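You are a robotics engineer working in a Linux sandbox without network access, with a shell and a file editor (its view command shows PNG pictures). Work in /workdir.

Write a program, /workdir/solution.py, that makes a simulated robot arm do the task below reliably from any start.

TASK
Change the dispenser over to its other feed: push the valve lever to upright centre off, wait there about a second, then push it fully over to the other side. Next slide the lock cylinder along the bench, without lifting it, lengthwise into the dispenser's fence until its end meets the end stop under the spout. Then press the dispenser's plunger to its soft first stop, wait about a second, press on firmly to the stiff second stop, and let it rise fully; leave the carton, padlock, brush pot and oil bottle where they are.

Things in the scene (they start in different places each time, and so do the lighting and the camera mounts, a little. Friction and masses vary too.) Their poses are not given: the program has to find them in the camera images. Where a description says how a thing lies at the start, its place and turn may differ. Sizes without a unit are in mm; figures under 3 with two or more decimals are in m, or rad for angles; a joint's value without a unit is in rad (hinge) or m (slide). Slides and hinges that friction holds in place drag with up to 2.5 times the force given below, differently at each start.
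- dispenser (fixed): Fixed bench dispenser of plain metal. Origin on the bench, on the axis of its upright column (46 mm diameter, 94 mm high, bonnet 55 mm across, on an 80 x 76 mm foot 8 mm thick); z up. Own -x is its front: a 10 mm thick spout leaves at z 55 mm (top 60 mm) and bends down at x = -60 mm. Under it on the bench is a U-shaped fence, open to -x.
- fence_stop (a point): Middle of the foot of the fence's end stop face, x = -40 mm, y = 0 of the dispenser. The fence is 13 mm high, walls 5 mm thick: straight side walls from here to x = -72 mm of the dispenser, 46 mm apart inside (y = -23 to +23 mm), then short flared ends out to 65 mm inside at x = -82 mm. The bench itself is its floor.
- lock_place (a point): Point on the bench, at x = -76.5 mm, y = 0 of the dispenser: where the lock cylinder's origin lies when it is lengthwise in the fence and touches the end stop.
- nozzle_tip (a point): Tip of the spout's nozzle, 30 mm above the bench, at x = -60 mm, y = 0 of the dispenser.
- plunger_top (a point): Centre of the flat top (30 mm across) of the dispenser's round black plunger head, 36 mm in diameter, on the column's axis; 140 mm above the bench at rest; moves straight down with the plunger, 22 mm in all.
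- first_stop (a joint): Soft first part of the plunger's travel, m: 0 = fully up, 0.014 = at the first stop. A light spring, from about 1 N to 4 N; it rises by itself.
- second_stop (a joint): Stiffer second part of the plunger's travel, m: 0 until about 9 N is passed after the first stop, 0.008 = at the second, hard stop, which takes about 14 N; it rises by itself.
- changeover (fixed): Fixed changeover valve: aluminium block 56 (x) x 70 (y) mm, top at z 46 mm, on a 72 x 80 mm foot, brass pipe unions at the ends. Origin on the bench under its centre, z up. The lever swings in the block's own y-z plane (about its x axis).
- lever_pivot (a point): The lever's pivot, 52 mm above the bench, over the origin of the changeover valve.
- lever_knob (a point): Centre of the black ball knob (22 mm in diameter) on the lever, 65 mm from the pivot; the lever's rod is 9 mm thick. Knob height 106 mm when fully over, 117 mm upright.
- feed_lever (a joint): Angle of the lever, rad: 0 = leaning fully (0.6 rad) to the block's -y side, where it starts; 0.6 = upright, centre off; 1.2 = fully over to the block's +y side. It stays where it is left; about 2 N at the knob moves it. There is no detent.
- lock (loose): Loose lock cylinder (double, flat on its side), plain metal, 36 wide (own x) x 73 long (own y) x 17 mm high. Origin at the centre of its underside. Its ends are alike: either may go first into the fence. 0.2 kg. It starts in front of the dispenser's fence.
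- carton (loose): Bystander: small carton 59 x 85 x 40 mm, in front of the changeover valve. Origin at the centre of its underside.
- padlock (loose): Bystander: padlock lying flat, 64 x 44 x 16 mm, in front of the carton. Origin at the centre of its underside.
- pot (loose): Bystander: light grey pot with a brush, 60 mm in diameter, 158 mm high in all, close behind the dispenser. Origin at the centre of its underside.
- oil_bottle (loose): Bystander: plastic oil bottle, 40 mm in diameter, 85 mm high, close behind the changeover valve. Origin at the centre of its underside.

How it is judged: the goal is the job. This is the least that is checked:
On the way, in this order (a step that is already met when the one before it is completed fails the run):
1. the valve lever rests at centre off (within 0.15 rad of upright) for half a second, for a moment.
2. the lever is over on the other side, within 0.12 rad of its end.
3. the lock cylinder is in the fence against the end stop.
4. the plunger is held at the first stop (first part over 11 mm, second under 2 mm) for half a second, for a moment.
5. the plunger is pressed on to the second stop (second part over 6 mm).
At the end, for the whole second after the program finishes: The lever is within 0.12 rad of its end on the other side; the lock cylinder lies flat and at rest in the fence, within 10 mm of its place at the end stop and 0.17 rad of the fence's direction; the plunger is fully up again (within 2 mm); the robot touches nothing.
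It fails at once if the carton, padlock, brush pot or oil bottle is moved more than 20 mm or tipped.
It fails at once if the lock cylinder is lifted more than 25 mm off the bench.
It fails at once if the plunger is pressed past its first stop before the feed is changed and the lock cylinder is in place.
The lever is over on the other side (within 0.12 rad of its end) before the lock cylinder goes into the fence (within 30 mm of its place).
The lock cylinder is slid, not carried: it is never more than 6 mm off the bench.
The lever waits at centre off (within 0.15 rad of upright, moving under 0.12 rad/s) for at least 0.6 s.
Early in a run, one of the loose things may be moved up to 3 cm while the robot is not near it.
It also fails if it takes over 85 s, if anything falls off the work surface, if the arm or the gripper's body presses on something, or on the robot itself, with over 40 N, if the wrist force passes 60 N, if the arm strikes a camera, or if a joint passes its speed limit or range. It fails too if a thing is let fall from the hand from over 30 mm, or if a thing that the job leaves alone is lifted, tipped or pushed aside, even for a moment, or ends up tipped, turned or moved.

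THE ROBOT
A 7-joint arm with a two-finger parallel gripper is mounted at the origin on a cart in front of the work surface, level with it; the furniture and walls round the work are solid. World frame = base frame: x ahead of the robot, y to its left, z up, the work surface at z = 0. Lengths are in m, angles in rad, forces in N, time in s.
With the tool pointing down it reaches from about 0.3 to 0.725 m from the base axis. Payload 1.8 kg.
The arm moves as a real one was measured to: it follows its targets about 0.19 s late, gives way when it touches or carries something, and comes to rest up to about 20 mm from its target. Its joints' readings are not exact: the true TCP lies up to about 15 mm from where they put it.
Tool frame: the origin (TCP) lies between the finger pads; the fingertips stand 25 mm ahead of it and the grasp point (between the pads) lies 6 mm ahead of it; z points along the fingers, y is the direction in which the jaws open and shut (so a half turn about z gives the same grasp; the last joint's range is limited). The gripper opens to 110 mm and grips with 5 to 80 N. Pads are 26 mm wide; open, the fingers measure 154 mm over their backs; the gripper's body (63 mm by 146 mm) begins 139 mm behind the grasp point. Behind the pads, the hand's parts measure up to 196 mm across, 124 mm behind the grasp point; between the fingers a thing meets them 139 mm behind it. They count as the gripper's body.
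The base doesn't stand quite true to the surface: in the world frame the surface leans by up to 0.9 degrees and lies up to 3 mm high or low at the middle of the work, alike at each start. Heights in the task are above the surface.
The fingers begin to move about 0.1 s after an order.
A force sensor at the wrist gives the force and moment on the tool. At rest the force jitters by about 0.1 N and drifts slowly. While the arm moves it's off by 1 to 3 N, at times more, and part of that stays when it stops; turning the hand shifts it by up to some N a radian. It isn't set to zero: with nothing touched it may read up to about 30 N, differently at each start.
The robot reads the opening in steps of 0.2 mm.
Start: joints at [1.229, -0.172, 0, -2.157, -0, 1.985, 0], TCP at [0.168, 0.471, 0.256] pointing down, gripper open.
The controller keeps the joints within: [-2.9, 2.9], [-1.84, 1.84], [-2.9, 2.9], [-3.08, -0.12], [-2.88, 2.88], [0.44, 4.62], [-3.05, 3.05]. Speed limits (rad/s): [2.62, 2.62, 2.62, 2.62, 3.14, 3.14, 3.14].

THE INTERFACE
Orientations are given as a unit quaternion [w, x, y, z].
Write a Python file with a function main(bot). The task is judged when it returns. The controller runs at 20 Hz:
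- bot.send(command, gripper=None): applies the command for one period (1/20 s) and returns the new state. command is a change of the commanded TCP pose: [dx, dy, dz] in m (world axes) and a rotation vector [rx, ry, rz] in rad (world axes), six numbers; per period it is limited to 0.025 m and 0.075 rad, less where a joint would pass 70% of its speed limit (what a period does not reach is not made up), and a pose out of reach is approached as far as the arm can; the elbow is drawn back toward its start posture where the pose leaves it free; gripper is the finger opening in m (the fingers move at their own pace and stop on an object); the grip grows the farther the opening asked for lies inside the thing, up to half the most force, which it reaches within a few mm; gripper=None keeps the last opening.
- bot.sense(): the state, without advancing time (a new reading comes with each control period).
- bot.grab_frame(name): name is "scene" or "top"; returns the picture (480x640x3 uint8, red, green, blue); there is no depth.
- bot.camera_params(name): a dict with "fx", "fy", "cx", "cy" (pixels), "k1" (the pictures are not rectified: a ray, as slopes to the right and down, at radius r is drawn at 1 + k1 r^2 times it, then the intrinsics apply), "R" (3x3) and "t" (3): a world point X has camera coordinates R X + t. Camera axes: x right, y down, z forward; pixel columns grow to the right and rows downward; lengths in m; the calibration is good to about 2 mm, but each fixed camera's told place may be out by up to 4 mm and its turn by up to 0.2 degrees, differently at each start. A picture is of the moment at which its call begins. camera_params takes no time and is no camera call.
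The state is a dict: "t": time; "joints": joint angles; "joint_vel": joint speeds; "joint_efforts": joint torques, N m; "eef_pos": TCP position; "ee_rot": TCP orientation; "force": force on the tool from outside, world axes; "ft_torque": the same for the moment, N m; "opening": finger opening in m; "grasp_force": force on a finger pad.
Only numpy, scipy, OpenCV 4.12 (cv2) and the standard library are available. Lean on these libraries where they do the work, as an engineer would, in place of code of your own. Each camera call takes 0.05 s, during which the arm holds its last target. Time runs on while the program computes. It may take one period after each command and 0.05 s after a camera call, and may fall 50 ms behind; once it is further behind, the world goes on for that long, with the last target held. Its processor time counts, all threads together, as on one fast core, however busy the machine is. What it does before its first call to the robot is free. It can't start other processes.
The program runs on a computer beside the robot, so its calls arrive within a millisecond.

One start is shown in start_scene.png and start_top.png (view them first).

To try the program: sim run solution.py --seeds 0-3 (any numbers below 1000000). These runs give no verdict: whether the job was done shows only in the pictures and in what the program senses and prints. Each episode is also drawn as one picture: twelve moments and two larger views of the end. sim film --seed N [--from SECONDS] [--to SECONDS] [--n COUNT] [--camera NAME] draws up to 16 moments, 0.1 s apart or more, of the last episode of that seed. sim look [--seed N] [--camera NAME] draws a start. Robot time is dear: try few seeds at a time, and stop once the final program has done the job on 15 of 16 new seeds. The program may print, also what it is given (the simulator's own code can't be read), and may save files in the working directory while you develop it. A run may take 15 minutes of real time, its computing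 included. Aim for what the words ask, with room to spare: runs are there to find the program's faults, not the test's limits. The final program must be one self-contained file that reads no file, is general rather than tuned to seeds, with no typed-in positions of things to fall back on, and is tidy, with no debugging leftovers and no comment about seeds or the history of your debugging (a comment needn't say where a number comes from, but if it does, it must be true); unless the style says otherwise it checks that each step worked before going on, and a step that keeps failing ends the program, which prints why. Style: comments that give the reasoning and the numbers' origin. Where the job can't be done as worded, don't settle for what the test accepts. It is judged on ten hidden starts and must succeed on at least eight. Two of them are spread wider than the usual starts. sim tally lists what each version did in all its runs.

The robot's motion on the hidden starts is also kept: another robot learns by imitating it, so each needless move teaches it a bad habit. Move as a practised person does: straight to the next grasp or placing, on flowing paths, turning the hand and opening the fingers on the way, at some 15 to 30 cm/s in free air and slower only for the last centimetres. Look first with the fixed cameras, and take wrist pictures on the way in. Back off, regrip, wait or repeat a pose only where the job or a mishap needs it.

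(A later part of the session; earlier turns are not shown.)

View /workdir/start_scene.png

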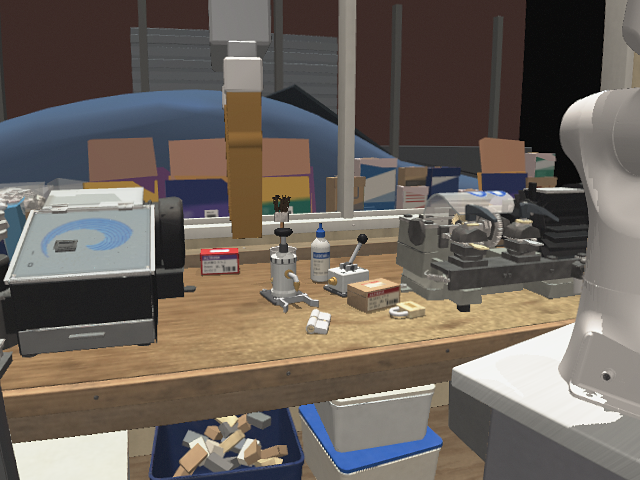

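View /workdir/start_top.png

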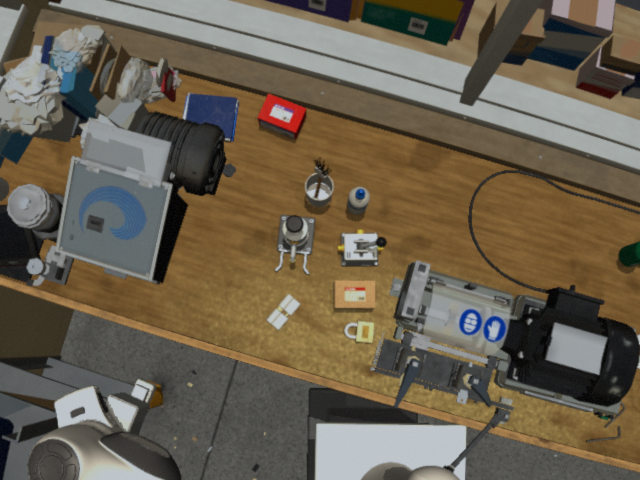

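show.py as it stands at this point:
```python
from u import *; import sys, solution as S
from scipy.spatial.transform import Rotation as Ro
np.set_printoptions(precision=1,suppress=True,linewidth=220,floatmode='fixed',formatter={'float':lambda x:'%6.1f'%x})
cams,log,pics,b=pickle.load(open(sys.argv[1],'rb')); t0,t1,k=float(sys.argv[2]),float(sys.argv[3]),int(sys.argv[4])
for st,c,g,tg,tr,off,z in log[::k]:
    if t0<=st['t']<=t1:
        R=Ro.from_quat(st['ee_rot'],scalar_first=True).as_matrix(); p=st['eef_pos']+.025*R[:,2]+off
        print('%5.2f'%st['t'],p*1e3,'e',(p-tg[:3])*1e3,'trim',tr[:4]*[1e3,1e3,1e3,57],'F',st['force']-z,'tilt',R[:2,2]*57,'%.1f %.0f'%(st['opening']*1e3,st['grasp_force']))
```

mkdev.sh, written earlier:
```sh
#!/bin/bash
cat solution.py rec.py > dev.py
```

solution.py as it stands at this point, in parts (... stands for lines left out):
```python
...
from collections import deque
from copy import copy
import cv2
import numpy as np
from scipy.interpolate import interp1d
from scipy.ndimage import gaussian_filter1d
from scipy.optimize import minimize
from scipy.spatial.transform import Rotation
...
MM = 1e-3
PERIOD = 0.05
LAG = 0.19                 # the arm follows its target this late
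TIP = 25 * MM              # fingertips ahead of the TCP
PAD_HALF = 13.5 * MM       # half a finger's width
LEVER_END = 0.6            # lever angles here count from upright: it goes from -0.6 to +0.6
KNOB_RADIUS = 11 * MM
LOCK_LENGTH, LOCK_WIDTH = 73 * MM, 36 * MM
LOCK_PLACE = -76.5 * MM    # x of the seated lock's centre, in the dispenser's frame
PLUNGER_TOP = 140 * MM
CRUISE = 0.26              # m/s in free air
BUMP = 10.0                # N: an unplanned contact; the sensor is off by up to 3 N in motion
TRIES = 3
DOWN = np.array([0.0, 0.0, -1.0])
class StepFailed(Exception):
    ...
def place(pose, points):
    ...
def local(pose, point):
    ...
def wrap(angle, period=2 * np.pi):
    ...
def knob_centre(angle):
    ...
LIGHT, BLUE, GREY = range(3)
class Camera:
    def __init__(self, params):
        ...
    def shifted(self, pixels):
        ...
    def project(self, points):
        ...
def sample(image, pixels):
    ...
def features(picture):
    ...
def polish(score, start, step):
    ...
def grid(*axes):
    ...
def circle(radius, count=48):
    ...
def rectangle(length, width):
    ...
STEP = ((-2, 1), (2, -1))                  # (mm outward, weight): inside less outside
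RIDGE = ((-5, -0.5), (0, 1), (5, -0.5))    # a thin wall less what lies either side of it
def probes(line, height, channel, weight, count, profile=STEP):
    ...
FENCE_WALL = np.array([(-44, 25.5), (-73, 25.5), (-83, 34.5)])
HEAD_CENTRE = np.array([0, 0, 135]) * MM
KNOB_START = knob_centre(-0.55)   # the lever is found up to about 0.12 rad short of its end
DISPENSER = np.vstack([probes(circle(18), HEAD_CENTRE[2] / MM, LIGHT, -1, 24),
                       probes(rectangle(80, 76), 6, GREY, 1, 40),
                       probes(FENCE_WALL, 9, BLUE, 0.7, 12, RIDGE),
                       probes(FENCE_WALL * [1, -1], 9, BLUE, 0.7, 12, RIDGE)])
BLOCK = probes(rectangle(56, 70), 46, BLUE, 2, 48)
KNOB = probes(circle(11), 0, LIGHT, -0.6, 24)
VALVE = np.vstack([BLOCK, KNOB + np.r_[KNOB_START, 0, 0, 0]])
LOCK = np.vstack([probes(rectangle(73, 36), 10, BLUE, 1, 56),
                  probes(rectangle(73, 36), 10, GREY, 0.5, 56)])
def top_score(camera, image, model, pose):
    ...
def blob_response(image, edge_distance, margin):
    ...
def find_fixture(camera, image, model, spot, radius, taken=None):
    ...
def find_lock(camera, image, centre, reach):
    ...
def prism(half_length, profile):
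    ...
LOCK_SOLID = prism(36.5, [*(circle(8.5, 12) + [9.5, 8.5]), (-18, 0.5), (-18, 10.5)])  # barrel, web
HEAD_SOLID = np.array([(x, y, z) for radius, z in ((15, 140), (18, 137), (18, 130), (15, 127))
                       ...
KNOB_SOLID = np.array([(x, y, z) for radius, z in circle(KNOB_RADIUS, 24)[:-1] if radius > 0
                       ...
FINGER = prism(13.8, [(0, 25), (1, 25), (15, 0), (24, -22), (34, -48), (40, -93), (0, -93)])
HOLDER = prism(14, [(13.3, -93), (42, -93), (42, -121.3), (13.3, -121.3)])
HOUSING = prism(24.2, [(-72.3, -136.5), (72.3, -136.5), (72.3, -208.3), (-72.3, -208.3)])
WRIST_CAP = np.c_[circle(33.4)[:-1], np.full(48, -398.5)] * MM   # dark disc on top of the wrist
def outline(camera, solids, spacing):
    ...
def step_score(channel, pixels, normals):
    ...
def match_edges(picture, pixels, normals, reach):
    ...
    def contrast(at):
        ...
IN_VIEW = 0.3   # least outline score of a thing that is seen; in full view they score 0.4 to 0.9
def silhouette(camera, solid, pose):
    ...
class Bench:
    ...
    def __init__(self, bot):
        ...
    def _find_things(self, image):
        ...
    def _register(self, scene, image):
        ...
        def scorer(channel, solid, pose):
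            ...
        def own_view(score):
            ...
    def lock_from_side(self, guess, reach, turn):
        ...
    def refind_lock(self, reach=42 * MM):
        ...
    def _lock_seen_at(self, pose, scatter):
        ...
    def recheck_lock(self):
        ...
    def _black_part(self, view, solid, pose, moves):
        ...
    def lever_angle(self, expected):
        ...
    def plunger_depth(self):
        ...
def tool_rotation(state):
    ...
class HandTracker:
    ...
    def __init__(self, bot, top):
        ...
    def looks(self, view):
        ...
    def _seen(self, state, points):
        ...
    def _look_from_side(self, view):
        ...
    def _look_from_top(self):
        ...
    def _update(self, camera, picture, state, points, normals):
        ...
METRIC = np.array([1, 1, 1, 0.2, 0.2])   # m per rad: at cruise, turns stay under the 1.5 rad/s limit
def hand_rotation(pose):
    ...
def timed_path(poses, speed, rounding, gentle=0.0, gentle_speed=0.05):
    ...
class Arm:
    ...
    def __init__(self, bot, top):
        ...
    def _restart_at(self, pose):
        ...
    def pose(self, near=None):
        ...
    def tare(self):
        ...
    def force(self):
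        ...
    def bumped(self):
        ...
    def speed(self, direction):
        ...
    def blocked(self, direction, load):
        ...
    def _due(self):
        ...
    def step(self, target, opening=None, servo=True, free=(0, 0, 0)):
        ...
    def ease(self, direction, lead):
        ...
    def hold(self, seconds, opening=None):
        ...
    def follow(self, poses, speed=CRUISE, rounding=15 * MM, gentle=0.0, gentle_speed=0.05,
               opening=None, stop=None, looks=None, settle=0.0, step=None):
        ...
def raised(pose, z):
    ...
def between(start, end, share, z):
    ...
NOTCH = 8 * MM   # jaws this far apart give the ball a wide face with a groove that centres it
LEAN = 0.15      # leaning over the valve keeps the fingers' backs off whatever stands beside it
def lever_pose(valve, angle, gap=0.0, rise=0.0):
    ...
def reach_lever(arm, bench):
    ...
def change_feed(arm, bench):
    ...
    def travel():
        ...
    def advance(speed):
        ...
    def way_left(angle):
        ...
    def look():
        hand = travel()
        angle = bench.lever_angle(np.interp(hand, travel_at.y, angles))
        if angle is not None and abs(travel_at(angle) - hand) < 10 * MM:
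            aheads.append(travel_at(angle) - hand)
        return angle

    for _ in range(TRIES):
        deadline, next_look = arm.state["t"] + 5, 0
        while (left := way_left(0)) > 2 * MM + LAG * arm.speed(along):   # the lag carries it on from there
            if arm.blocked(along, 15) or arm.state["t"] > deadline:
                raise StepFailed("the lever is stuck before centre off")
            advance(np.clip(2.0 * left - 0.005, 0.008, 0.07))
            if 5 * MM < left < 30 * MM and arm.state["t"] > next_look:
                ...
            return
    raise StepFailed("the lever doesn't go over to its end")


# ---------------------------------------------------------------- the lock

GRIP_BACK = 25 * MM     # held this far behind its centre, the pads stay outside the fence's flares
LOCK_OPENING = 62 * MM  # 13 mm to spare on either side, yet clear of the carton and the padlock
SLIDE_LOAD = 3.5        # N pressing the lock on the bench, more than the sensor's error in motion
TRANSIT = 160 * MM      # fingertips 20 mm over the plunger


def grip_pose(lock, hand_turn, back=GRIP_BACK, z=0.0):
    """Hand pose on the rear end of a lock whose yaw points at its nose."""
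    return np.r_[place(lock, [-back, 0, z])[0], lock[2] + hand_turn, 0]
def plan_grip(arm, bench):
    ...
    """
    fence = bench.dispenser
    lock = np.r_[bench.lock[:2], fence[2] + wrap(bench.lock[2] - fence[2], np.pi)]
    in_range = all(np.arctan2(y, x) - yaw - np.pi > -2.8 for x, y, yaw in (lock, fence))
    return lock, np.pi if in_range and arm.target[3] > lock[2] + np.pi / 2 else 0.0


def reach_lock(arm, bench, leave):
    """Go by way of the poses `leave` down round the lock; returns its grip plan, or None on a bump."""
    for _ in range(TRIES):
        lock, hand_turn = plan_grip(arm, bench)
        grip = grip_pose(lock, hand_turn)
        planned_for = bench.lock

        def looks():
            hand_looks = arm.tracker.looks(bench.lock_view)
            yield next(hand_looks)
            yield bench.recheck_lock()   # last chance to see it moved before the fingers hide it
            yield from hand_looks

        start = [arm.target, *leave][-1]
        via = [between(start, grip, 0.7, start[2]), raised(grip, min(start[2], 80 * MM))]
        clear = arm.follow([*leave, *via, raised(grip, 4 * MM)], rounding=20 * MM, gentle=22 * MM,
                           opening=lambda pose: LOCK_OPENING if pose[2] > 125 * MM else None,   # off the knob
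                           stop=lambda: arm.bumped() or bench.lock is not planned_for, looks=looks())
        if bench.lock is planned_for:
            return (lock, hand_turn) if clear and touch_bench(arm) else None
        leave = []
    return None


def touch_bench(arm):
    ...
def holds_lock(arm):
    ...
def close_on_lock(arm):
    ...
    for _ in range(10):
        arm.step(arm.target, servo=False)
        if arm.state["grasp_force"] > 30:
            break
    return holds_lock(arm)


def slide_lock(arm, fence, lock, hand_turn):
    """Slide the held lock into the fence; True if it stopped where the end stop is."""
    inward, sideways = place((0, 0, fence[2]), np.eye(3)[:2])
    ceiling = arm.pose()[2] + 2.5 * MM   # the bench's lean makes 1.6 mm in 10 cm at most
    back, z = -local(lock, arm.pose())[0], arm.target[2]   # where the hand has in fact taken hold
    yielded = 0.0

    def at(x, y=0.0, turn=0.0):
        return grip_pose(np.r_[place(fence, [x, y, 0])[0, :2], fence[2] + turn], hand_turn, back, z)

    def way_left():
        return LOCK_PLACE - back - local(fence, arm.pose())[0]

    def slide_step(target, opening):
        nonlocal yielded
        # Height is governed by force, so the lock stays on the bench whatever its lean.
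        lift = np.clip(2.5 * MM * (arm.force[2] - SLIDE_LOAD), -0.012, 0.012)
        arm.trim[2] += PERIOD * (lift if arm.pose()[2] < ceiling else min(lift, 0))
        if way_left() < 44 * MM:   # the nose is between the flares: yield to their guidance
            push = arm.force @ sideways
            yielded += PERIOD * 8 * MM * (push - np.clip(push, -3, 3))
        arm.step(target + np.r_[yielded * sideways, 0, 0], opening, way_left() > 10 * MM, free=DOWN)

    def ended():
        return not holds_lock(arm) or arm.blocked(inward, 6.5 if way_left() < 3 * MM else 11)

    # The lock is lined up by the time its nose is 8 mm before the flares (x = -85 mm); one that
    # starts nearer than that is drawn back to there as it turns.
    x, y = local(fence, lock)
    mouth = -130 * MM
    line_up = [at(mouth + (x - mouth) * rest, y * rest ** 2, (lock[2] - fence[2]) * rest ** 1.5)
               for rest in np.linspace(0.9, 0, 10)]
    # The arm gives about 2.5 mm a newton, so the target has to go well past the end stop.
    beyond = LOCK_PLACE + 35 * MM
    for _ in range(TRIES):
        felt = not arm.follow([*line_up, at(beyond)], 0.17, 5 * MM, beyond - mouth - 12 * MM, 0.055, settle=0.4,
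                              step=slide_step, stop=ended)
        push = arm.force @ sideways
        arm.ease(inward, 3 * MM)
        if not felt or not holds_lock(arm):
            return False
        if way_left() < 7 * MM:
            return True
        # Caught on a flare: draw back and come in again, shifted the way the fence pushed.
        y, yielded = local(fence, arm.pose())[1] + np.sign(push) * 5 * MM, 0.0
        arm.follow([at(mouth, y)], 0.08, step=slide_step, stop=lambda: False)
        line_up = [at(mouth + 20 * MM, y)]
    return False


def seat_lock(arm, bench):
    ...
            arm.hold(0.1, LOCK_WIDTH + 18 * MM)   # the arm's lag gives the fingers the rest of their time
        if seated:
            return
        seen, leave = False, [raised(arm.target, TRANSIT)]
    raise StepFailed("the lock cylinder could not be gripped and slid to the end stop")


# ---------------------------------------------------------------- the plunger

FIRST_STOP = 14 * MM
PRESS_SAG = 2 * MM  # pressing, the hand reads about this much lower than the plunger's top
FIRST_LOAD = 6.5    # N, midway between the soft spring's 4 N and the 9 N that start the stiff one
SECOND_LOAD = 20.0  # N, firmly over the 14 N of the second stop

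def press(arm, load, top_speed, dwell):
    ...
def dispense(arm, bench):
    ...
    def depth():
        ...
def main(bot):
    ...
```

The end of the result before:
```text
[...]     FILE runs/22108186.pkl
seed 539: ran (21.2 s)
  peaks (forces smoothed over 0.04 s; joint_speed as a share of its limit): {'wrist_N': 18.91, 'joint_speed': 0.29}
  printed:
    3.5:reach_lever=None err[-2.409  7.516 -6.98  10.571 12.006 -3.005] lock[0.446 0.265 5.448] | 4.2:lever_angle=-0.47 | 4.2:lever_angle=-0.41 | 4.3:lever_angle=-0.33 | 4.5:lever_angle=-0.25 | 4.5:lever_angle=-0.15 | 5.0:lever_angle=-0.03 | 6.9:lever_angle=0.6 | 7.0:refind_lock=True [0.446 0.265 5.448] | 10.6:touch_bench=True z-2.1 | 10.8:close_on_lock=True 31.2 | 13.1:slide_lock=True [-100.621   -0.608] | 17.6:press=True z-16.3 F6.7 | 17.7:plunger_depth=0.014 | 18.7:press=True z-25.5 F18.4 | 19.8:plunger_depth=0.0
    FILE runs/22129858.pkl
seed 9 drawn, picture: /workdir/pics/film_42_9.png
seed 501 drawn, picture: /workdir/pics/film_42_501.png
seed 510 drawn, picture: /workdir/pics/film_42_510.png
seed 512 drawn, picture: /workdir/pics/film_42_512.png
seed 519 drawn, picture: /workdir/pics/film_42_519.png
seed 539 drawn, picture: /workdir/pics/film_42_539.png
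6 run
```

```bash
cd /workdir; python3 show.py runs/22064687.pkl 10.6 14 2; echo; python3 show.py runs/22011878.pkl 3.1 4.8 1; python3 -c "
from u import *
cams,log,pics,b=pickle.load(open('runs/22064687.pkl','rb')); print(b)
import solution as S
T=[p for p in pics if p[0]=='top']; sc=[p for p in pics if p[0]=='scene']
t=[T[0]]+[p for p in T if 18<p[1]['t']<18.6][:1]+[T[-1]]
c=proj(cams['top'],[.5,.03,0]).astype(int)
A=[cv2.resize(p[2][c[1]-60:c[1]+60,c[0]-60:c[0]+60],None,fx=5,fy=5,interpolation=cv2.INTER_CUBIC) for p in t]
c=proj(cams['scene'],[.5,.03,0.07]).astype(int)
B=[cv2.resize(p[2][c[1]-70:c[1]+50,c[0]-60:c[0]+60],None,fx=5,fy=5,interpolation=cv2.INTER_CUBIC) for p in (sc[0],[p for p in sc if p[1]['t']>19][0],sc[-1])]
save('z.png',np.vstack([np.hstack(A),np.hstack(B)]))
"
```

View /workdir/z.png

```text
10.62 [ 399.3   71.6   -2.6] e [   0.4    2.6    0.1] trim [   4.3   -4.6   -3.3   -0.5] F [  -1.1   -2.1    4.0] tilt [   0.0   -0.4] 52.9 2
10.72 [ 400.2   68.0   -2.5] e [   1.2   -1.0    0.2] trim [   4.2   -4.9   -3.3   -0.4] F [  -1.4   -1.9    3.2] tilt [   0.0   -0.4] 35.6 2
10.82 [ 400.7   65.5   -2.4] e [   1.4   -3.1    0.3] trim [   4.1   -4.8   -3.2   -0.3] F [  -0.6   -1.1    2.7] tilt [   0.0   -0.4] 31.2 42
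10.92 [ 400.8   65.3   -2.4] e [  -1.1    0.6    0.3] trim [   3.7   -4.1   -3.4   -0.1] F [  -1.0   -1.3    2.3] tilt [   0.0   -0.4] 31.5 42
11.02 [ 400.9   64.9   -2.4] e [  -5.1    7.8    0.3] trim [   3.5   -3.6   -3.7    0.1] F [  -1.5   -0.4    2.0] tilt [   0.1   -0.4] 31.5 42
11.12 [ 401.7   62.3   -2.3] e [ -10.0   15.1    0.4] trim [   3.6   -3.4   -4.2    0.2] F [  -1.6   -0.3    1.2] tilt [   0.1   -0.4] 31.2 42
11.22 [ 404.3   56.7   -2.2] e [ -15.2   17.5    0.5] trim [   3.8   -3.5   -4.8    0.3] F [  -2.1   -0.1    1.2] tilt [   0.1   -0.4] 31.2 42
11.32 [ 408.6   54.3   -1.9] e [ -20.7   18.5    0.8] trim [   4.2   -3.9   -5.0    0.3] F [   0.2   -3.6    0.4] tilt [   0.2   -0.1] 31.2 44
11.42 [ 415.3   52.8   -1.8] e [ -23.3   17.8    0.9] trim [   4.7   -5.6   -5.2    0.4] F [   0.1   -0.2    0.4] tilt [   0.4   -0.0] 31.2 48
11.52 [ 424.9   50.5   -1.8] e [ -19.3   15.8    0.9] trim [   5.9   -8.5   -5.7    0.6] F [   0.1   -0.4    2.2] tilt [   0.6    0.1] 31.2 49
11.62 [ 434.7   47.8   -1.6] e [ -14.9   13.5    1.0] trim [   7.4  -11.3   -5.8    0.7] F [   0.0    0.2    3.3] tilt [   0.8    0.1] 31.2 50
11.72 [ 437.8   46.3   -1.6] e [ -17.4   11.3    1.1] trim [   8.8  -13.8   -5.2    0.8] F [  -5.2    2.1    6.4] tilt [   0.1    0.1] 31.0 53
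11.82 [ 438.4   45.5   -1.6] e [ -22.2   10.9    1.1] trim [  10.8  -16.1   -4.3    0.9] F [  -7.5    3.4    7.8] tilt [  -0.6    0.1] 31.0 55
11.92 [ 439.3   44.7   -1.6] e [ -26.9   10.3    1.1] trim [  13.7  -18.3   -3.3    0.9] F [  -9.8    4.3    8.2] tilt [  -1.2    0.1] 31.0 57
12.02 [ 440.4   43.8   -1.5] e [ -31.3    9.2    1.2] trim [  17.5  -20.2   -2.2    0.9] F [ -11.3    4.6    8.1] tilt [  -1.9    0.1] 31.0 58
12.12 [ 441.7   42.8   -1.5] e [ -35.6    7.7    1.2] trim [  22.2  -22.0   -1.0    1.0] F [ -13.8    5.2    8.6] tilt [  -2.7    0.1] 31.0 60
12.22 [ 443.2   41.6   -1.4] e [ -39.6    6.0    1.3] trim [  25.0  -23.6    0.2    1.1] F [ -16.3    4.5    9.2] tilt [  -3.5    0.1] 31.0 61
12.32 [ 444.8   40.4   -1.4] e [ -43.5    4.8    1.3] trim [  25.0  -24.9    1.4    1.3] F [ -18.1    4.7   10.0] tilt [  -4.5    0.1] 31.0 62
12.42 [ 446.0   39.4   -1.4] e [ -47.8    3.7    1.3] trim [  25.0  -25.0    2.6    1.4] F [ -19.4    4.8   10.1] tilt [  -5.3    0.1] 31.0 63
12.52 [ 447.1   38.7   -1.3] e [ -52.3    2.8    1.4] trim [  25.0  -25.0    3.8    1.6] F [ -20.4    4.4    9.9] tilt [  -5.9    0.1] 31.0 61
12.62 [ 447.3   38.2   -1.3] e [ -57.5    2.6    1.4] trim [  25.0  -25.0    5.0    1.8] F [ -22.1    3.5    9.6] tilt [  -6.6    0.1] 31.0 60
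12.72 [ 447.3   37.7   -1.4] e [  -0.2   -1.8    1.3] trim [  25.0  -24.9    6.2    1.8] F [ -21.3    4.2   12.2] tilt [  -7.2    0.1] 31.0 60
12.82 [ 446.4   37.9   -1.5] e [   6.4   -3.4    1.2] trim [  25.0  -24.7    7.4    1.9] F [  -6.2    2.9    9.1] tilt [  -7.0    0.2] 31.0 65
12.92 [ 446.5   38.5   -1.3] e [  14.2   -5.0    1.4] trim [  24.9  -24.4    8.1    1.8] F [   2.6    3.2    2.4] tilt [  -5.7    0.1] 30.8 75
13.02 [ 446.5   38.9   -1.3] e [  18.9   -5.9    1.4] trim [  24.1  -23.9    7.8    1.6] F [   5.5    2.3    1.0] tilt [  -4.5   -0.0] 30.8 77
13.12 [ 446.6   39.3   -1.3] e [  18.4   -6.1    1.4] trim [  21.7  -23.2    7.1    1.3] F [   8.1    2.7    0.1] tilt [  -3.6   -0.1] 30.8 79
13.22 [ 446.5   39.7   -1.2] e [  12.4   -5.3    1.4] trim [  18.3  -22.2    6.2    0.9] F [   8.4    2.1    0.2] tilt [  -3.1   -0.2] 30.8 79
13.32 [ 446.6   39.8   -1.3] e [   5.2   -4.5    1.4] trim [  15.0  -21.1    5.5    0.5] F [   7.5    1.3    1.1] tilt [  -2.9   -0.2] 30.8 77
13.42 [ 446.6   39.9   -1.3] e [  -0.3   -3.8    1.4] trim [  12.7  -20.1    4.8    0.2] F [   7.1    1.1    0.8] tilt [  -2.9   -0.2] 30.8 76
13.52 [ 446.6   39.9   -1.3] e [  -5.7   -2.9    1.4] trim [  11.5  -19.2    4.1   -0.1] F [   6.4    1.4    0.5] tilt [  -2.9   -0.2] 30.8 74
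13.62 [ 446.7   40.0   -1.2] e [ -11.0   -1.8    1.4] trim [  11.4  -18.5    3.4   -0.4] F [   5.6    1.3   -0.2] tilt [  -2.9   -0.2] 30.8 72
13.72 [ 446.9   40.0   -1.2] e [ -16.2   -0.8    1.4] trim [  12.3  -17.9    2.5   -0.6] F [   1.5    1.1    3.4] tilt [  -2.9   -0.2] 30.8 71
13.82 [ 447.1   40.0   -1.2] e [ -21.4    0.3    1.4] trim [  14.2  -17.5    2.5   -0.8] F [  -1.7    0.9    5.2] tilt [  -2.9   -0.2] 31.0 70
13.92 [ 447.2   39.9   -1.2] e [ -26.7    1.2    1.5] trim [  17.0  -17.3    3.0   -0.9] F [  -5.5    1.7    5.8] tilt [  -3.1   -0.2] 31.0 66

 3.17 [ 531.9  244.3  104.6] e [   4.8    0.7    9.0] trim [   5.0    5.1   -1.5    0.9] F [   1.2   -0.6    1.1] tilt [   4.9   -8.0] 7.9 1
 3.23 [ 532.6  243.2  102.1] e [   7.6   -3.1    4.9] trim [   4.4    5.1   -1.9    0.8] F [   0.0    0.1    0.5] tilt [   4.9   -8.0] 7.9 0
 3.27 [ 532.3  242.6   99.6] e [   9.3   -6.6    3.2] trim [   4.1    4.8   -2.2    0.8] F [  -0.5    0.1    0.4] tilt [   4.8   -8.0] 7.9 0
 3.33 [ 531.4  242.6   97.6] e [  10.5   -9.4    1.4] trim [   3.8    4.6   -2.4    0.8] F [   0.5   -1.3    0.5] tilt [   4.7   -8.0] 7.9 1
 3.38 [ 530.8  243.5   96.6] e [  12.0  -11.3    0.1] trim [   3.6    4.4   -2.5    0.7] F [   1.7   -2.9    2.0] tilt [   4.7   -7.9] 7.9 2
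 3.42 [ 530.5  244.4   96.5] e [  13.7  -13.2   -0.7] trim [   3.3    4.3   -2.6    0.7] F [   2.5   -5.0    2.6] tilt [   4.7   -7.9] 7.9 3
 3.48 [ 530.3  244.7   96.3] e [  15.6  -15.7   -1.4] trim [   3.1    4.1   -2.6    0.6] F [   3.0   -5.1    3.3] tilt [   4.7   -7.9] 7.9 3
 3.52 [ 530.2  245.1   96.3] e [  17.6  -18.2   -1.6] trim [   2.8    3.9   -2.5    0.6] F [   3.4   -5.8    3.5] tilt [   4.7   -7.9] 7.9 3
 3.58 [ 530.0  245.7   96.3] e [  19.4  -20.4   -1.8] trim [   2.5    3.7   -2.5    0.5] F [   3.2   -6.6    3.7] tilt [   4.8   -7.9] 7.9 4
 3.62 [ 529.7  246.7   96.6] e [  21.2  -22.2   -1.8] trim [   2.2    3.5   -2.4    0.4] F [   3.3   -7.3    5.0] tilt [   4.9   -8.0] 7.9 4
 3.67 [ 529.3  248.3   97.2] e [  22.9  -23.5   -1.8] trim [   1.9    3.2   -2.4    0.4] F [   2.6   -7.5    4.9] tilt [   5.0   -8.0] 7.9 5
 3.73 [ 528.6  250.3   97.8] e [  24.3  -24.3   -1.9] trim [   1.6    3.0   -2.3    0.3] F [   1.3   -9.5    7.5] tilt [   5.1   -8.0] 8.2 6
 3.77 [ 527.6  252.0   98.7] e [  25.2  -25.3   -1.9] trim [   1.1    2.7   -2.3    0.3] F [   1.4   -9.6    7.4] tilt [   5.2   -8.0] 8.2 6
 3.83 [ 526.2  254.1   99.8] e [  25.7  -25.9   -1.4] trim [   0.7    2.3   -2.4    0.2] F [   1.5   -9.0    7.5] tilt [   5.4   -8.0] 8.2 6
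 3.88 [ 524.3  256.8  101.1] e [  25.6  -25.6   -0.7] trim [   0.3    2.0   -2.5    0.2] F [   1.1   -9.0    7.3] tilt [   5.4   -8.0] 8.2 6
 3.92 [ 522.0  260.1  102.3] e [  24.9  -24.3   -0.3] trim [  -0.2    1.7   -2.7    0.1] F [   1.0   -8.0    6.2] tilt [   5.5   -7.8] 8.2 5
 4.03 [ 516.6  268.2  103.9] e [  21.7  -19.4    0.8] trim [  -0.6    1.4   -2.9    0.1] F [   0.4   -5.3    5.6] tilt [   5.5   -7.5] 8.2 4
 4.12 [ 511.2  275.6  103.9] e [   8.7   -1.5    0.8] trim [  -1.1    1.0   -3.1    0.1] F [   0.8   -3.6    4.6] tilt [   5.5   -7.3] 8.2 3
 4.17 [ 509.1  278.5  103.5] e [   6.6    1.4    0.5] trim [  -1.1    1.0   -3.1    0.1] F [   0.7   -2.0    4.1] tilt [   5.4   -7.2] 8.2 3
 4.22 [ 508.1  279.5  103.1] e [   5.5    2.4    0.0] trim [  -1.1    1.0   -3.1    0.1] F [   1.1   -1.2    3.3] tilt [   5.4   -7.2] 7.9 2
 4.28 [ 508.1  279.0  102.9] e [   5.6    1.9   -0.1] trim [  -1.1    1.0   -3.1    0.1] F [   1.4   -0.4    2.0] tilt [   5.4   -7.2] 7.9 1
 4.33 [ 508.2  278.1  102.6] e [   5.7    1.0   -0.4] trim [  -1.1    1.0   -3.1    0.1] F [   0.9   -0.2    0.8] tilt [   5.3   -7.3] 7.9 1
 4.38 [ 507.9  277.2  102.0] e [   5.4    0.1   -1.1] trim [  -1.1    1.0   -3.1    0.1] F [   0.7   -0.4    0.3] tilt [   5.3   -7.3] 7.9 0
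 4.42 [ 507.3  276.5  101.3] e [   4.8   -0.6   -1.8] trim [  -1.1    1.0   -3.1    0.1] F [   0.1   -0.2    0.6] tilt [   5.2   -7.3] 7.9 0
 4.53 [ 506.4  275.8  100.2] e [   3.9   -1.3   -2.8] trim [  -1.1    1.0   -3.1    0.1] F [   0.8   -0.4    0.9] tilt [   5.0   -7.4] 7.9 1
 4.58 [ 506.5  275.6  100.2] e [   3.9   -1.4   -2.9] trim [  -1.1    1.0   -3.1    0.1] F [   0.8   -0.4    1.4] tilt [   5.0   -7.4] 7.9 1
 4.62 [ 506.5  275.6  100.1] e [   3.9   -1.5   -2.9] trim [  -1.1    1.0   -3.1    0.1] F [   0.5   -0.4    0.7] tilt [   5.0   -7.4] 7.9 1
 4.67 [ 506.4  275.6  100.1] e [   3.9   -1.5   -3.0] trim [  -1.1    1.0   -3.1    0.1] F [   0.6   -0.4    1.1] tilt [   5.0   -7.3] 7.9 1
 4.72 [ 506.3  275.7  100.0] e [   3.8   -1.4   -3.0] trim [  -1.1    1.0   -3.1    0.1] F [   1.0   -0.6    1.3] tilt [   5.0   -7.3] 7.9 1
 4.78 [ 506.3  275.7  100.0] e [   3.8   -1.4   -3.1] trim [  -1.1    1.0   -3.1    0.1] F [   0.5   -0.6    1.0] tilt [   5.0   -7.3] 7.9 1
{'dispenser': array([ 0.57920732,  0.02593405, -0.06467089]), 'valve': array([0.53692172, 0.21816884, 0.14066689]), 'lock': array([0.46680259, 0.0488234 , 6.0029057 ])}
```

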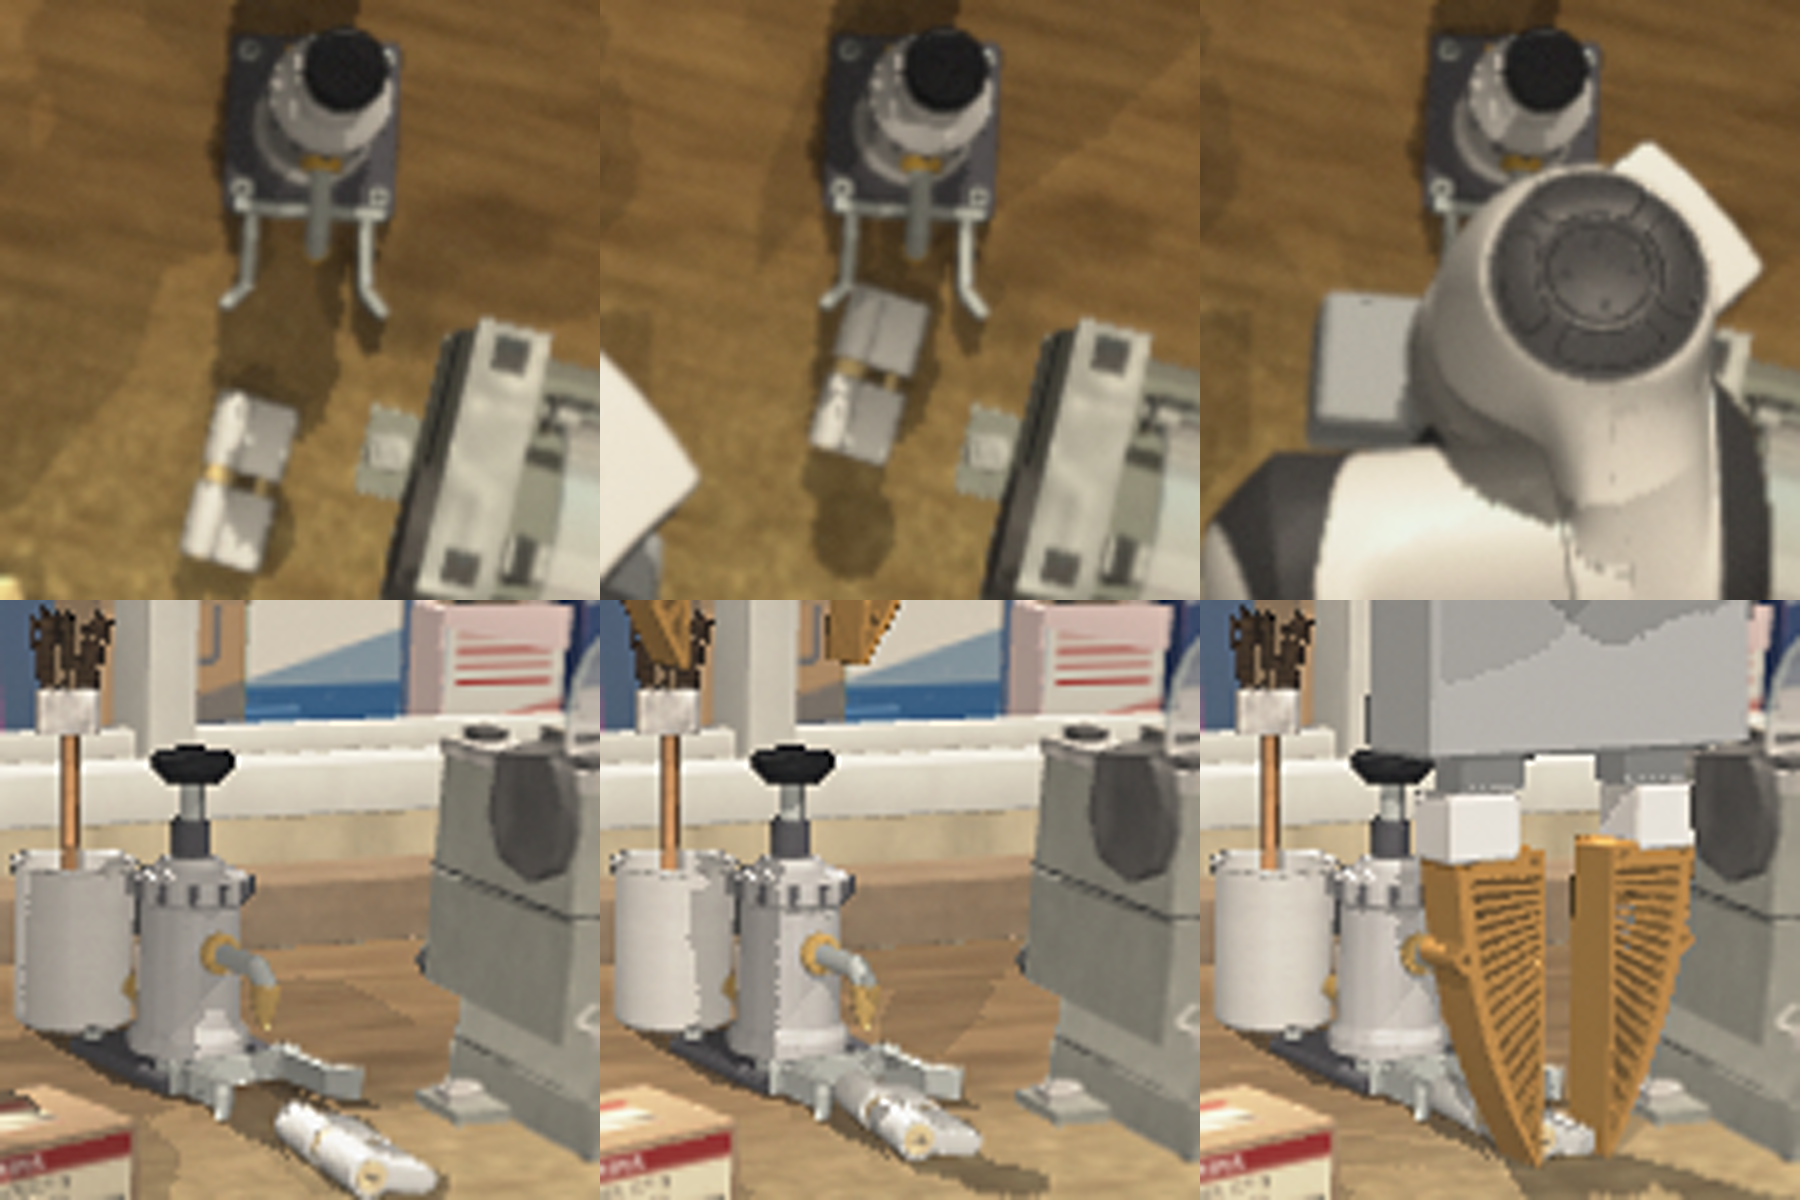

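```bash
cd /workdir; cat > e7.py <<'E'
exec(open('ed.py').read())
rep('''            advance(np.clip(2.0 * left - 0.005, 0.008, 0.07))
''','''            # A stiff lever first winds the arm up and then lets it spring on, so the command itself
            # also slows down as it comes to 9 mm past centre.
            command_left = left + travel() + 9 * MM - arm.target[:3] @ along
            advance(np.clip(min(2.0 * left - 0.005, 3.5 * command_left), 0.008, 0.07))
''')
sect("def slide_lock","# ---------------------------------------------------------------- the plunger",'''def funnel(fence, lock, back):
    """Poses that take a lock, held `back` behind its centre, to its place in the fence.

    The nose is on the fence's axis 8 mm before the flares. The held end comes in later, on a
    slope of 0.3 at most: the flares allow that, and the hand keeps to the side where it found room.
    """
    reach = LOCK_LENGTH / 2 + back
    nose_x, nose_y = local(fence, place(lock, [LOCK_LENGTH / 2, 0, 0])[0])
    hand_y = nose_y - reach * np.sin(lock[2] - fence[2])
    stop = LOCK_PLACE + LOCK_LENGTH / 2
    mouth_y = np.clip(hand_y, -0.3 * (stop - MOUTH), 0.3 * (stop - MOUTH))
    rests = np.linspace(0.9, 0, 10)
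    course = [(MOUTH + (nose_x - MOUTH) * rest, nose_y * rest ** 1.5, mouth_y + (hand_y - mouth_y) * rest)
              for rest in rests]
    course += [(stop, 0, 0), (stop + OVERSHOOT, 0, 0)]
    poses = []
    for x, y, held_y in course:
        turn = np.arcsin(np.clip((y - held_y) / reach, -1, 1))
        centre = [x - LOCK_LENGTH / 2 * np.cos(turn), y - LOCK_LENGTH / 2 * np.sin(turn), 0]
        poses.append(np.r_[place(fence, centre)[0, :2], fence[2] + turn])
    return poses


def slide_lock(arm, bench, lock, hand_turn):
    """Slide the held lock into the fence until it stops; returns how far short of its place that is.

    Returns None if the lock was lost on the way.
    """
    fence = bench.dispenser
    inward, sideways = place((0, 0, fence[2]), np.eye(3)[:2])
    ceiling = arm.pose()[2] + 2.5 * MM   # the bench's lean makes 1.6 mm in 10 cm at most
    back, z = -local(lock, arm.pose())[0], arm.target[2]   # where the hand has in fact taken hold
    yielded = 0.0

    def way_left():
        return LOCK_PLACE - back - local(fence, arm.pose())[0]

    def slide_step(target, opening):
        nonlocal yielded
        # Height is governed by force, so the lock stays on the bench whatever its lean.
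        lift = np.clip(2.5 * MM * (arm.force[2] - SLIDE_LOAD), -0.012, 0.012)
        arm.trim[2] += PERIOD * (lift if arm.pose()[2] < ceiling else min(lift, 0))
        if way_left() < 44 * MM:   # the nose is between the flares: yield to their guidance
            push = arm.force @ sideways
            yielded += PERIOD * 8 * MM * (push - np.clip(push, -3, 3))
        gliding = way_left() > 10 * MM and np.linalg.norm(arm.force[:2]) < 5   # else the trim would wind up
        arm.step(target + np.r_[yielded * sideways, 0, 0], opening, gliding, free=DOWN)

    course = [grip_pose(pose, hand_turn, back, z) for pose in funnel(fence, lock, back)]
    felt = not arm.follow(course, 0.17, 5 * MM, OVERSHOOT + 45 * MM, 0.055, settle=0.4, step=slide_step,
                          stop=lambda: not holds_lock(arm) or stopped(arm, inward, way_left()))
    arm.ease(inward, 3 * MM)
    return way_left() if felt and holds_lock(arm) else None


def stopped(arm, inward, way_left):
    """Whether the lock has stopped. Short of its place it gets a firmer push, to pass a flare."""
    return arm.blocked(inward, 6.5 if way_left < 3 * MM else 11) or -arm.force @ inward > 18


def push_lock_home(arm, bench, short):
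    """Finish a lock that stuck `short` of its place by pushing its rear end; True if it gets there.

    It sticks when the hand, 116 mm across the gripping jaws, meets something beside the fence.
    Shut and turned by a right angle, the hand is only 28 mm across.
    """
    fence = bench.dispenser
    inward = place((0, 0, fence[2]), [1, 0, 0])[0]
    home = LOCK_PLACE - LOCK_LENGTH / 2 - 9 * MM   # the fingers are 9 mm thick where they meet the lock
    side = local(fence, arm.pose())[1]

    def at(x, y, z):
        return np.r_[place(fence, [x, y, z])[0], fence[2] + np.pi / 2, 0]

    behind = home - short - 12 * MM
    if not arm.follow([raised(arm.target, 70 * MM), at(behind, side, 70 * MM), at(behind, side, 3 * MM)],
                      rounding=8 * MM, gentle=22 * MM, opening=lambda pose: 0.0 if pose[2] > 30 * MM else None,
                      stop=lambda: arm.force[2] > BUMP, settle=0.3):
        return False
    arm.tare()

    def way_left():
        return home - local(fence, arm.pose())[0]

    felt = not arm.follow([at(home - 10 * MM, 0, 3 * MM), at(home + OVERSHOOT, 0, 3 * MM)], 0.055, 5 * MM, settle=0.4,
                          step=lambda pose, opening: arm.step(pose, opening, free=inward),
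                          stop=lambda: stopped(arm, inward, way_left()))
    arm.ease(inward, -3 * MM)
    return felt and way_left() < SEATED


def seat_lock(arm, bench):
    """From the lever's end, fetch the lock and leave it in the fence against the end stop."""
    off_knob = lever_pose(bench.valve, LEVER_END, 6 * MM, 20 * MM)
    leave = [off_knob, raised(off_knob, TRANSIT)]
    seen = bench.refind_lock()   # it may have been moved since the first look
    for spare in np.array([13, 7, 10]) * MM:   # a retry opens less, in case the hand had no room
        if not seen:
            # Stand aside, to the left and toward the robot, to give the top camera a clear view.
            aside = np.r_[bench.lock[:2] + [-0.06, 0.17], 0.2, arm.target[3], 0]
            arm.follow([*leave, aside], settle=0.4, stop=lambda: False)
            leave = []
            if not bench.refind_lock(80 * MM):
                raise StepFailed("the lock cylinder is nowhere to be seen")
        plan = reach_lock(arm, bench, leave, LOCK_WIDTH + 2 * spare)
        if plan is not None:
            short = slide_lock(arm, bench, *plan) if close_on_lock(arm) else None
            arm.hold(0.1, LOCK_WIDTH + 16 * MM)   # the arm's lag gives the fingers the rest of their time
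            if short is not None and (short < SEATED or push_lock_home(arm, bench, short)):
                return
        seen, leave = False, [raised(arm.target, TRANSIT)]
    raise StepFailed("the lock cylinder could not be gripped and slid to the end stop")


''')
rep("def reach_lock(arm, bench, leave):","def reach_lock(arm, bench, leave, opening):")
rep("lambda pose: LOCK_OPENING if","lambda pose: opening if")
rep("LOCK_OPENING = 62 * MM  # 13 mm to spare on either side, yet clear of the carton and the padlock\n",'''MOUTH = -93 * MM        # x in the dispenser's frame, 8 mm before the flares' outer corners
OVERSHOOT = 35 * MM     # the arm gives 2.5 mm a newton, so its target has to go this far past the stop
SEATED = 5 * MM         # a stop felt this near the lock's place is the end stop
''')
done()
E
python3 e7.py; ./mkdev.sh; python3 -c "
import solution as S, numpy as np
np.set_printoptions(precision=3,suppress=True)
for L in([-.158,.026,-.22],[-.149,-.036,-.85],[-.15,.03,-.9],[-.12,0,1.4]):
    print(np.array([np.r_[p,S.grip_pose(p,0)[:2]] for p in [np.array(L)]+S.funnel(np.zeros(3),np.array(L),.025)])[[0,1,3,5,7,9,10,11]])
"; sim run dev.py --seeds 501,510,534,538 | tee o3.txt
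```

```text
[[-0.158  0.026 -0.22  -0.182  0.031]
 [-0.155  0.024 -0.238 -0.179  0.03 ]
 [-0.149  0.02  -0.267 -0.173  0.027]
 [-0.143  0.017 -0.285 -0.167  0.024]
 [-0.137  0.013 -0.29  -0.161  0.021]
 [-0.131  0.011 -0.278 -0.155  0.017]
 [-0.128  0.009 -0.262 -0.152  0.016]
 [-0.076  0.     0.    -0.102  0.   ]]
[[-0.149 -0.036 -0.85  -0.165 -0.017]
 [-0.151 -0.032 -0.647 -0.171 -0.017]
 [-0.15  -0.025 -0.337 -0.173 -0.017]
 [-0.145 -0.019 -0.095 -0.17  -0.017]
 [-0.139 -0.014  0.096 -0.164 -0.016]
 [-0.132 -0.01   0.23  -0.156 -0.016]
 [-0.128 -0.009  0.262 -0.152 -0.016]
 [-0.076  0.     0.    -0.102  0.   ]]
[[-0.15   0.03  -0.9   -0.166  0.05 ]
 [-0.149  0.028 -0.821 -0.166  0.046]
 [-0.145  0.024 -0.68  -0.165  0.039]
 [-0.141  0.02  -0.552 -0.163  0.033]
 [-0.136  0.016 -0.432 -0.159  0.026]
 [-0.131  0.011 -0.318 -0.155  0.019]
 [-0.128  0.009 -0.262 -0.152  0.016]
 [-0.076  0.     0.    -0.102  0.   ]]
[[-0.12   0.     1.4   -0.124 -0.025]
 [-0.129 -0.002  1.088 -0.14  -0.024]
 [-0.134 -0.005  0.776 -0.151 -0.022]
 [-0.134 -0.007  0.566 -0.155 -0.02 ]
 [-0.133 -0.009  0.409 -0.156 -0.019]
 [-0.13  -0.009  0.296 -0.154 -0.017]
 [-0.128 -0.009  0.262 -0.152 -0.016]
 [-0.076  0.     0.    -0.102  0.   ]]
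seed 501: ran (21.75 s, 0.05 s of it while the program computed)
  peaks (forces smoothed over 0.04 s; joint_speed as a share of its limit): {'wrist_N': 20.52, 'joint_speed': 0.34}
  printed:
    3.1:reach_lever=None err[ -6.416   1.418  -7.172   0.544   4.546 -35.465] lock[0.423 0.062 6.004] | 3.8:lever_angle=-0.36 | 3.9:lever_angle=-0.25 | 4.0:lever_angle=-0.16 | 4.4:lever_angle=0.04 | 6.3:lever_angle=0.61 | 6.3:refind_lock=True [0.423 0.062 6.004] | 10.3:touch_bench=True z-2.9 | 10.6:close_on_lock=True 31.5 | 12.6:slide_lock=0.002 [-101.488   -0.19 ] | 18.2:press=True z-16.4 F5.9 | 18.2:plunger_depth=0.014 | 19.2:press=True z-25.7 F19.3 | 20.4:plunger_depth=0.0
    FILE runs/22414592.pkl
seed 510: ran (21.08 s, 0.08 s of it while the program computed)
  peaks (forces smoothed over 0.04 s; joint_speed as a share of its limit): {'wrist_N': 19.94, 'joint_speed': 0.32}
  printed:
    3.0:reach_lever=None err[ -5.2     0.43   -7.549 -10.959  -0.278 -28.897] lock[0.454 0.08  0.025] | 3.8:lever_angle=-0.3 | 3.9:lever_angle=-0.17 | 4.3:lever_angle=0.02 | 6.3:lever_angle=0.61 | 6.4:refind_lock=True [0.454 0.08  0.025] | 10.4:touch_bench=True z-4.2 | 10.7:close_on_lock=True 31.0 | 13.1:slide_lock=0.003 [-102.576   -1.011] | 17.5:press=True z-16.9 F6.1 | 17.5:plunger_depth=0.014 | 18.5:press=True z-26.4 F19.0 | 19.7:plunger_depth=0.0
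    FILE runs/22437538.pkl
seed 534: ran (20.66 s, 0.11 s of it while the program computed)
  peaks (forces smoothed over 0.04 s; joint_speed as a share of its limit): {'wrist_N': 20.47, 'joint_speed': 0.32}
  printed:
    2.8:reach_lever=None err[ -6.753  -0.072  -4.714  -4.6     2.209 -27.335] lock[0.42  0.082 0.536] | 3.3:lever_angle=-0.48 | 3.4:lever_angle=-0.46 | 3.5:lever_angle=-0.44 | 3.6:lever_angle=-0.39 | 3.7:lever_angle=-0.33 | 3.8:lever_angle=-0.27 | 3.9:lever_angle=-0.22 | 4.0:lever_angle=-0.17 | 4.1:lever_angle=-0.14 | 4.2:lever_angle=-0.12 | 4.3:lever_angle=-0.1 | 4.4:lever_angle=-0.09 | 4.5:lever_angle=-0.07 | 4.9:lever_angle=-0.04 | 6.9:lever_angle=0.62 | 6.9:refind_lock=True [0.42  0.082 0.536] | 10.2:touch_bench=True z-2.8 | 10.5:close_on_lock=True 31.7 | 12.8:slide_lock=-0.001 [-99.754  -0.628] | 17.1:press=True z-17.4 F6.2 | 17.2:plunger_depth=0.014 | 18.1:press=True z-26.6 F19.0 | 19.3:plunger_depth=0.0
    FILE runs/22407156.pkl
seed 538: ran (17.5 s, 0.05 s of it while the program computed)
  peaks (forces smoothed over 0.04 s; joint_speed as a share of its limit): {'wrist_N': 19.36, 'joint_speed': 0.31}
  printed:
    Stopped: the lock cylinder could not be gripped and slid to the end stop.
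    3.0:reach_lever=None err[ -4.303   1.028  -6.13    1.575  14.186 -29.052] lock[0.48  0.028 6.105] | 3.5:lever_angle=-0.48 | 3.6:lever_angle=-0.43 | 3.8:lever_angle=-0.37 | 3.9:lever_angle=-0.29 | 4.0:lever_angle=-0.2 | 4.0:lever_angle=-0.13 | 4.5:lever_angle=-0.02 | 6.3:lever_angle=0.61 | 6.4:refind_lock=True [0.48  0.028 6.105] | 11.1:refind_lock=True [0.48  0.028 6.105] | 14.6:refind_lock=True [0.48  0.028 6.105]
    FILE runs/22384115.pkl
seed 501 drawn, picture: /workdir/pics/film_46_501.png
seed 510 drawn, picture: /workdir/pics/film_46_510.png
seed 534 drawn, picture: /workdir/pics/film_46_534.png
seed 538 drawn, picture: /workdir/pics/film_46_538.png
4 run
```

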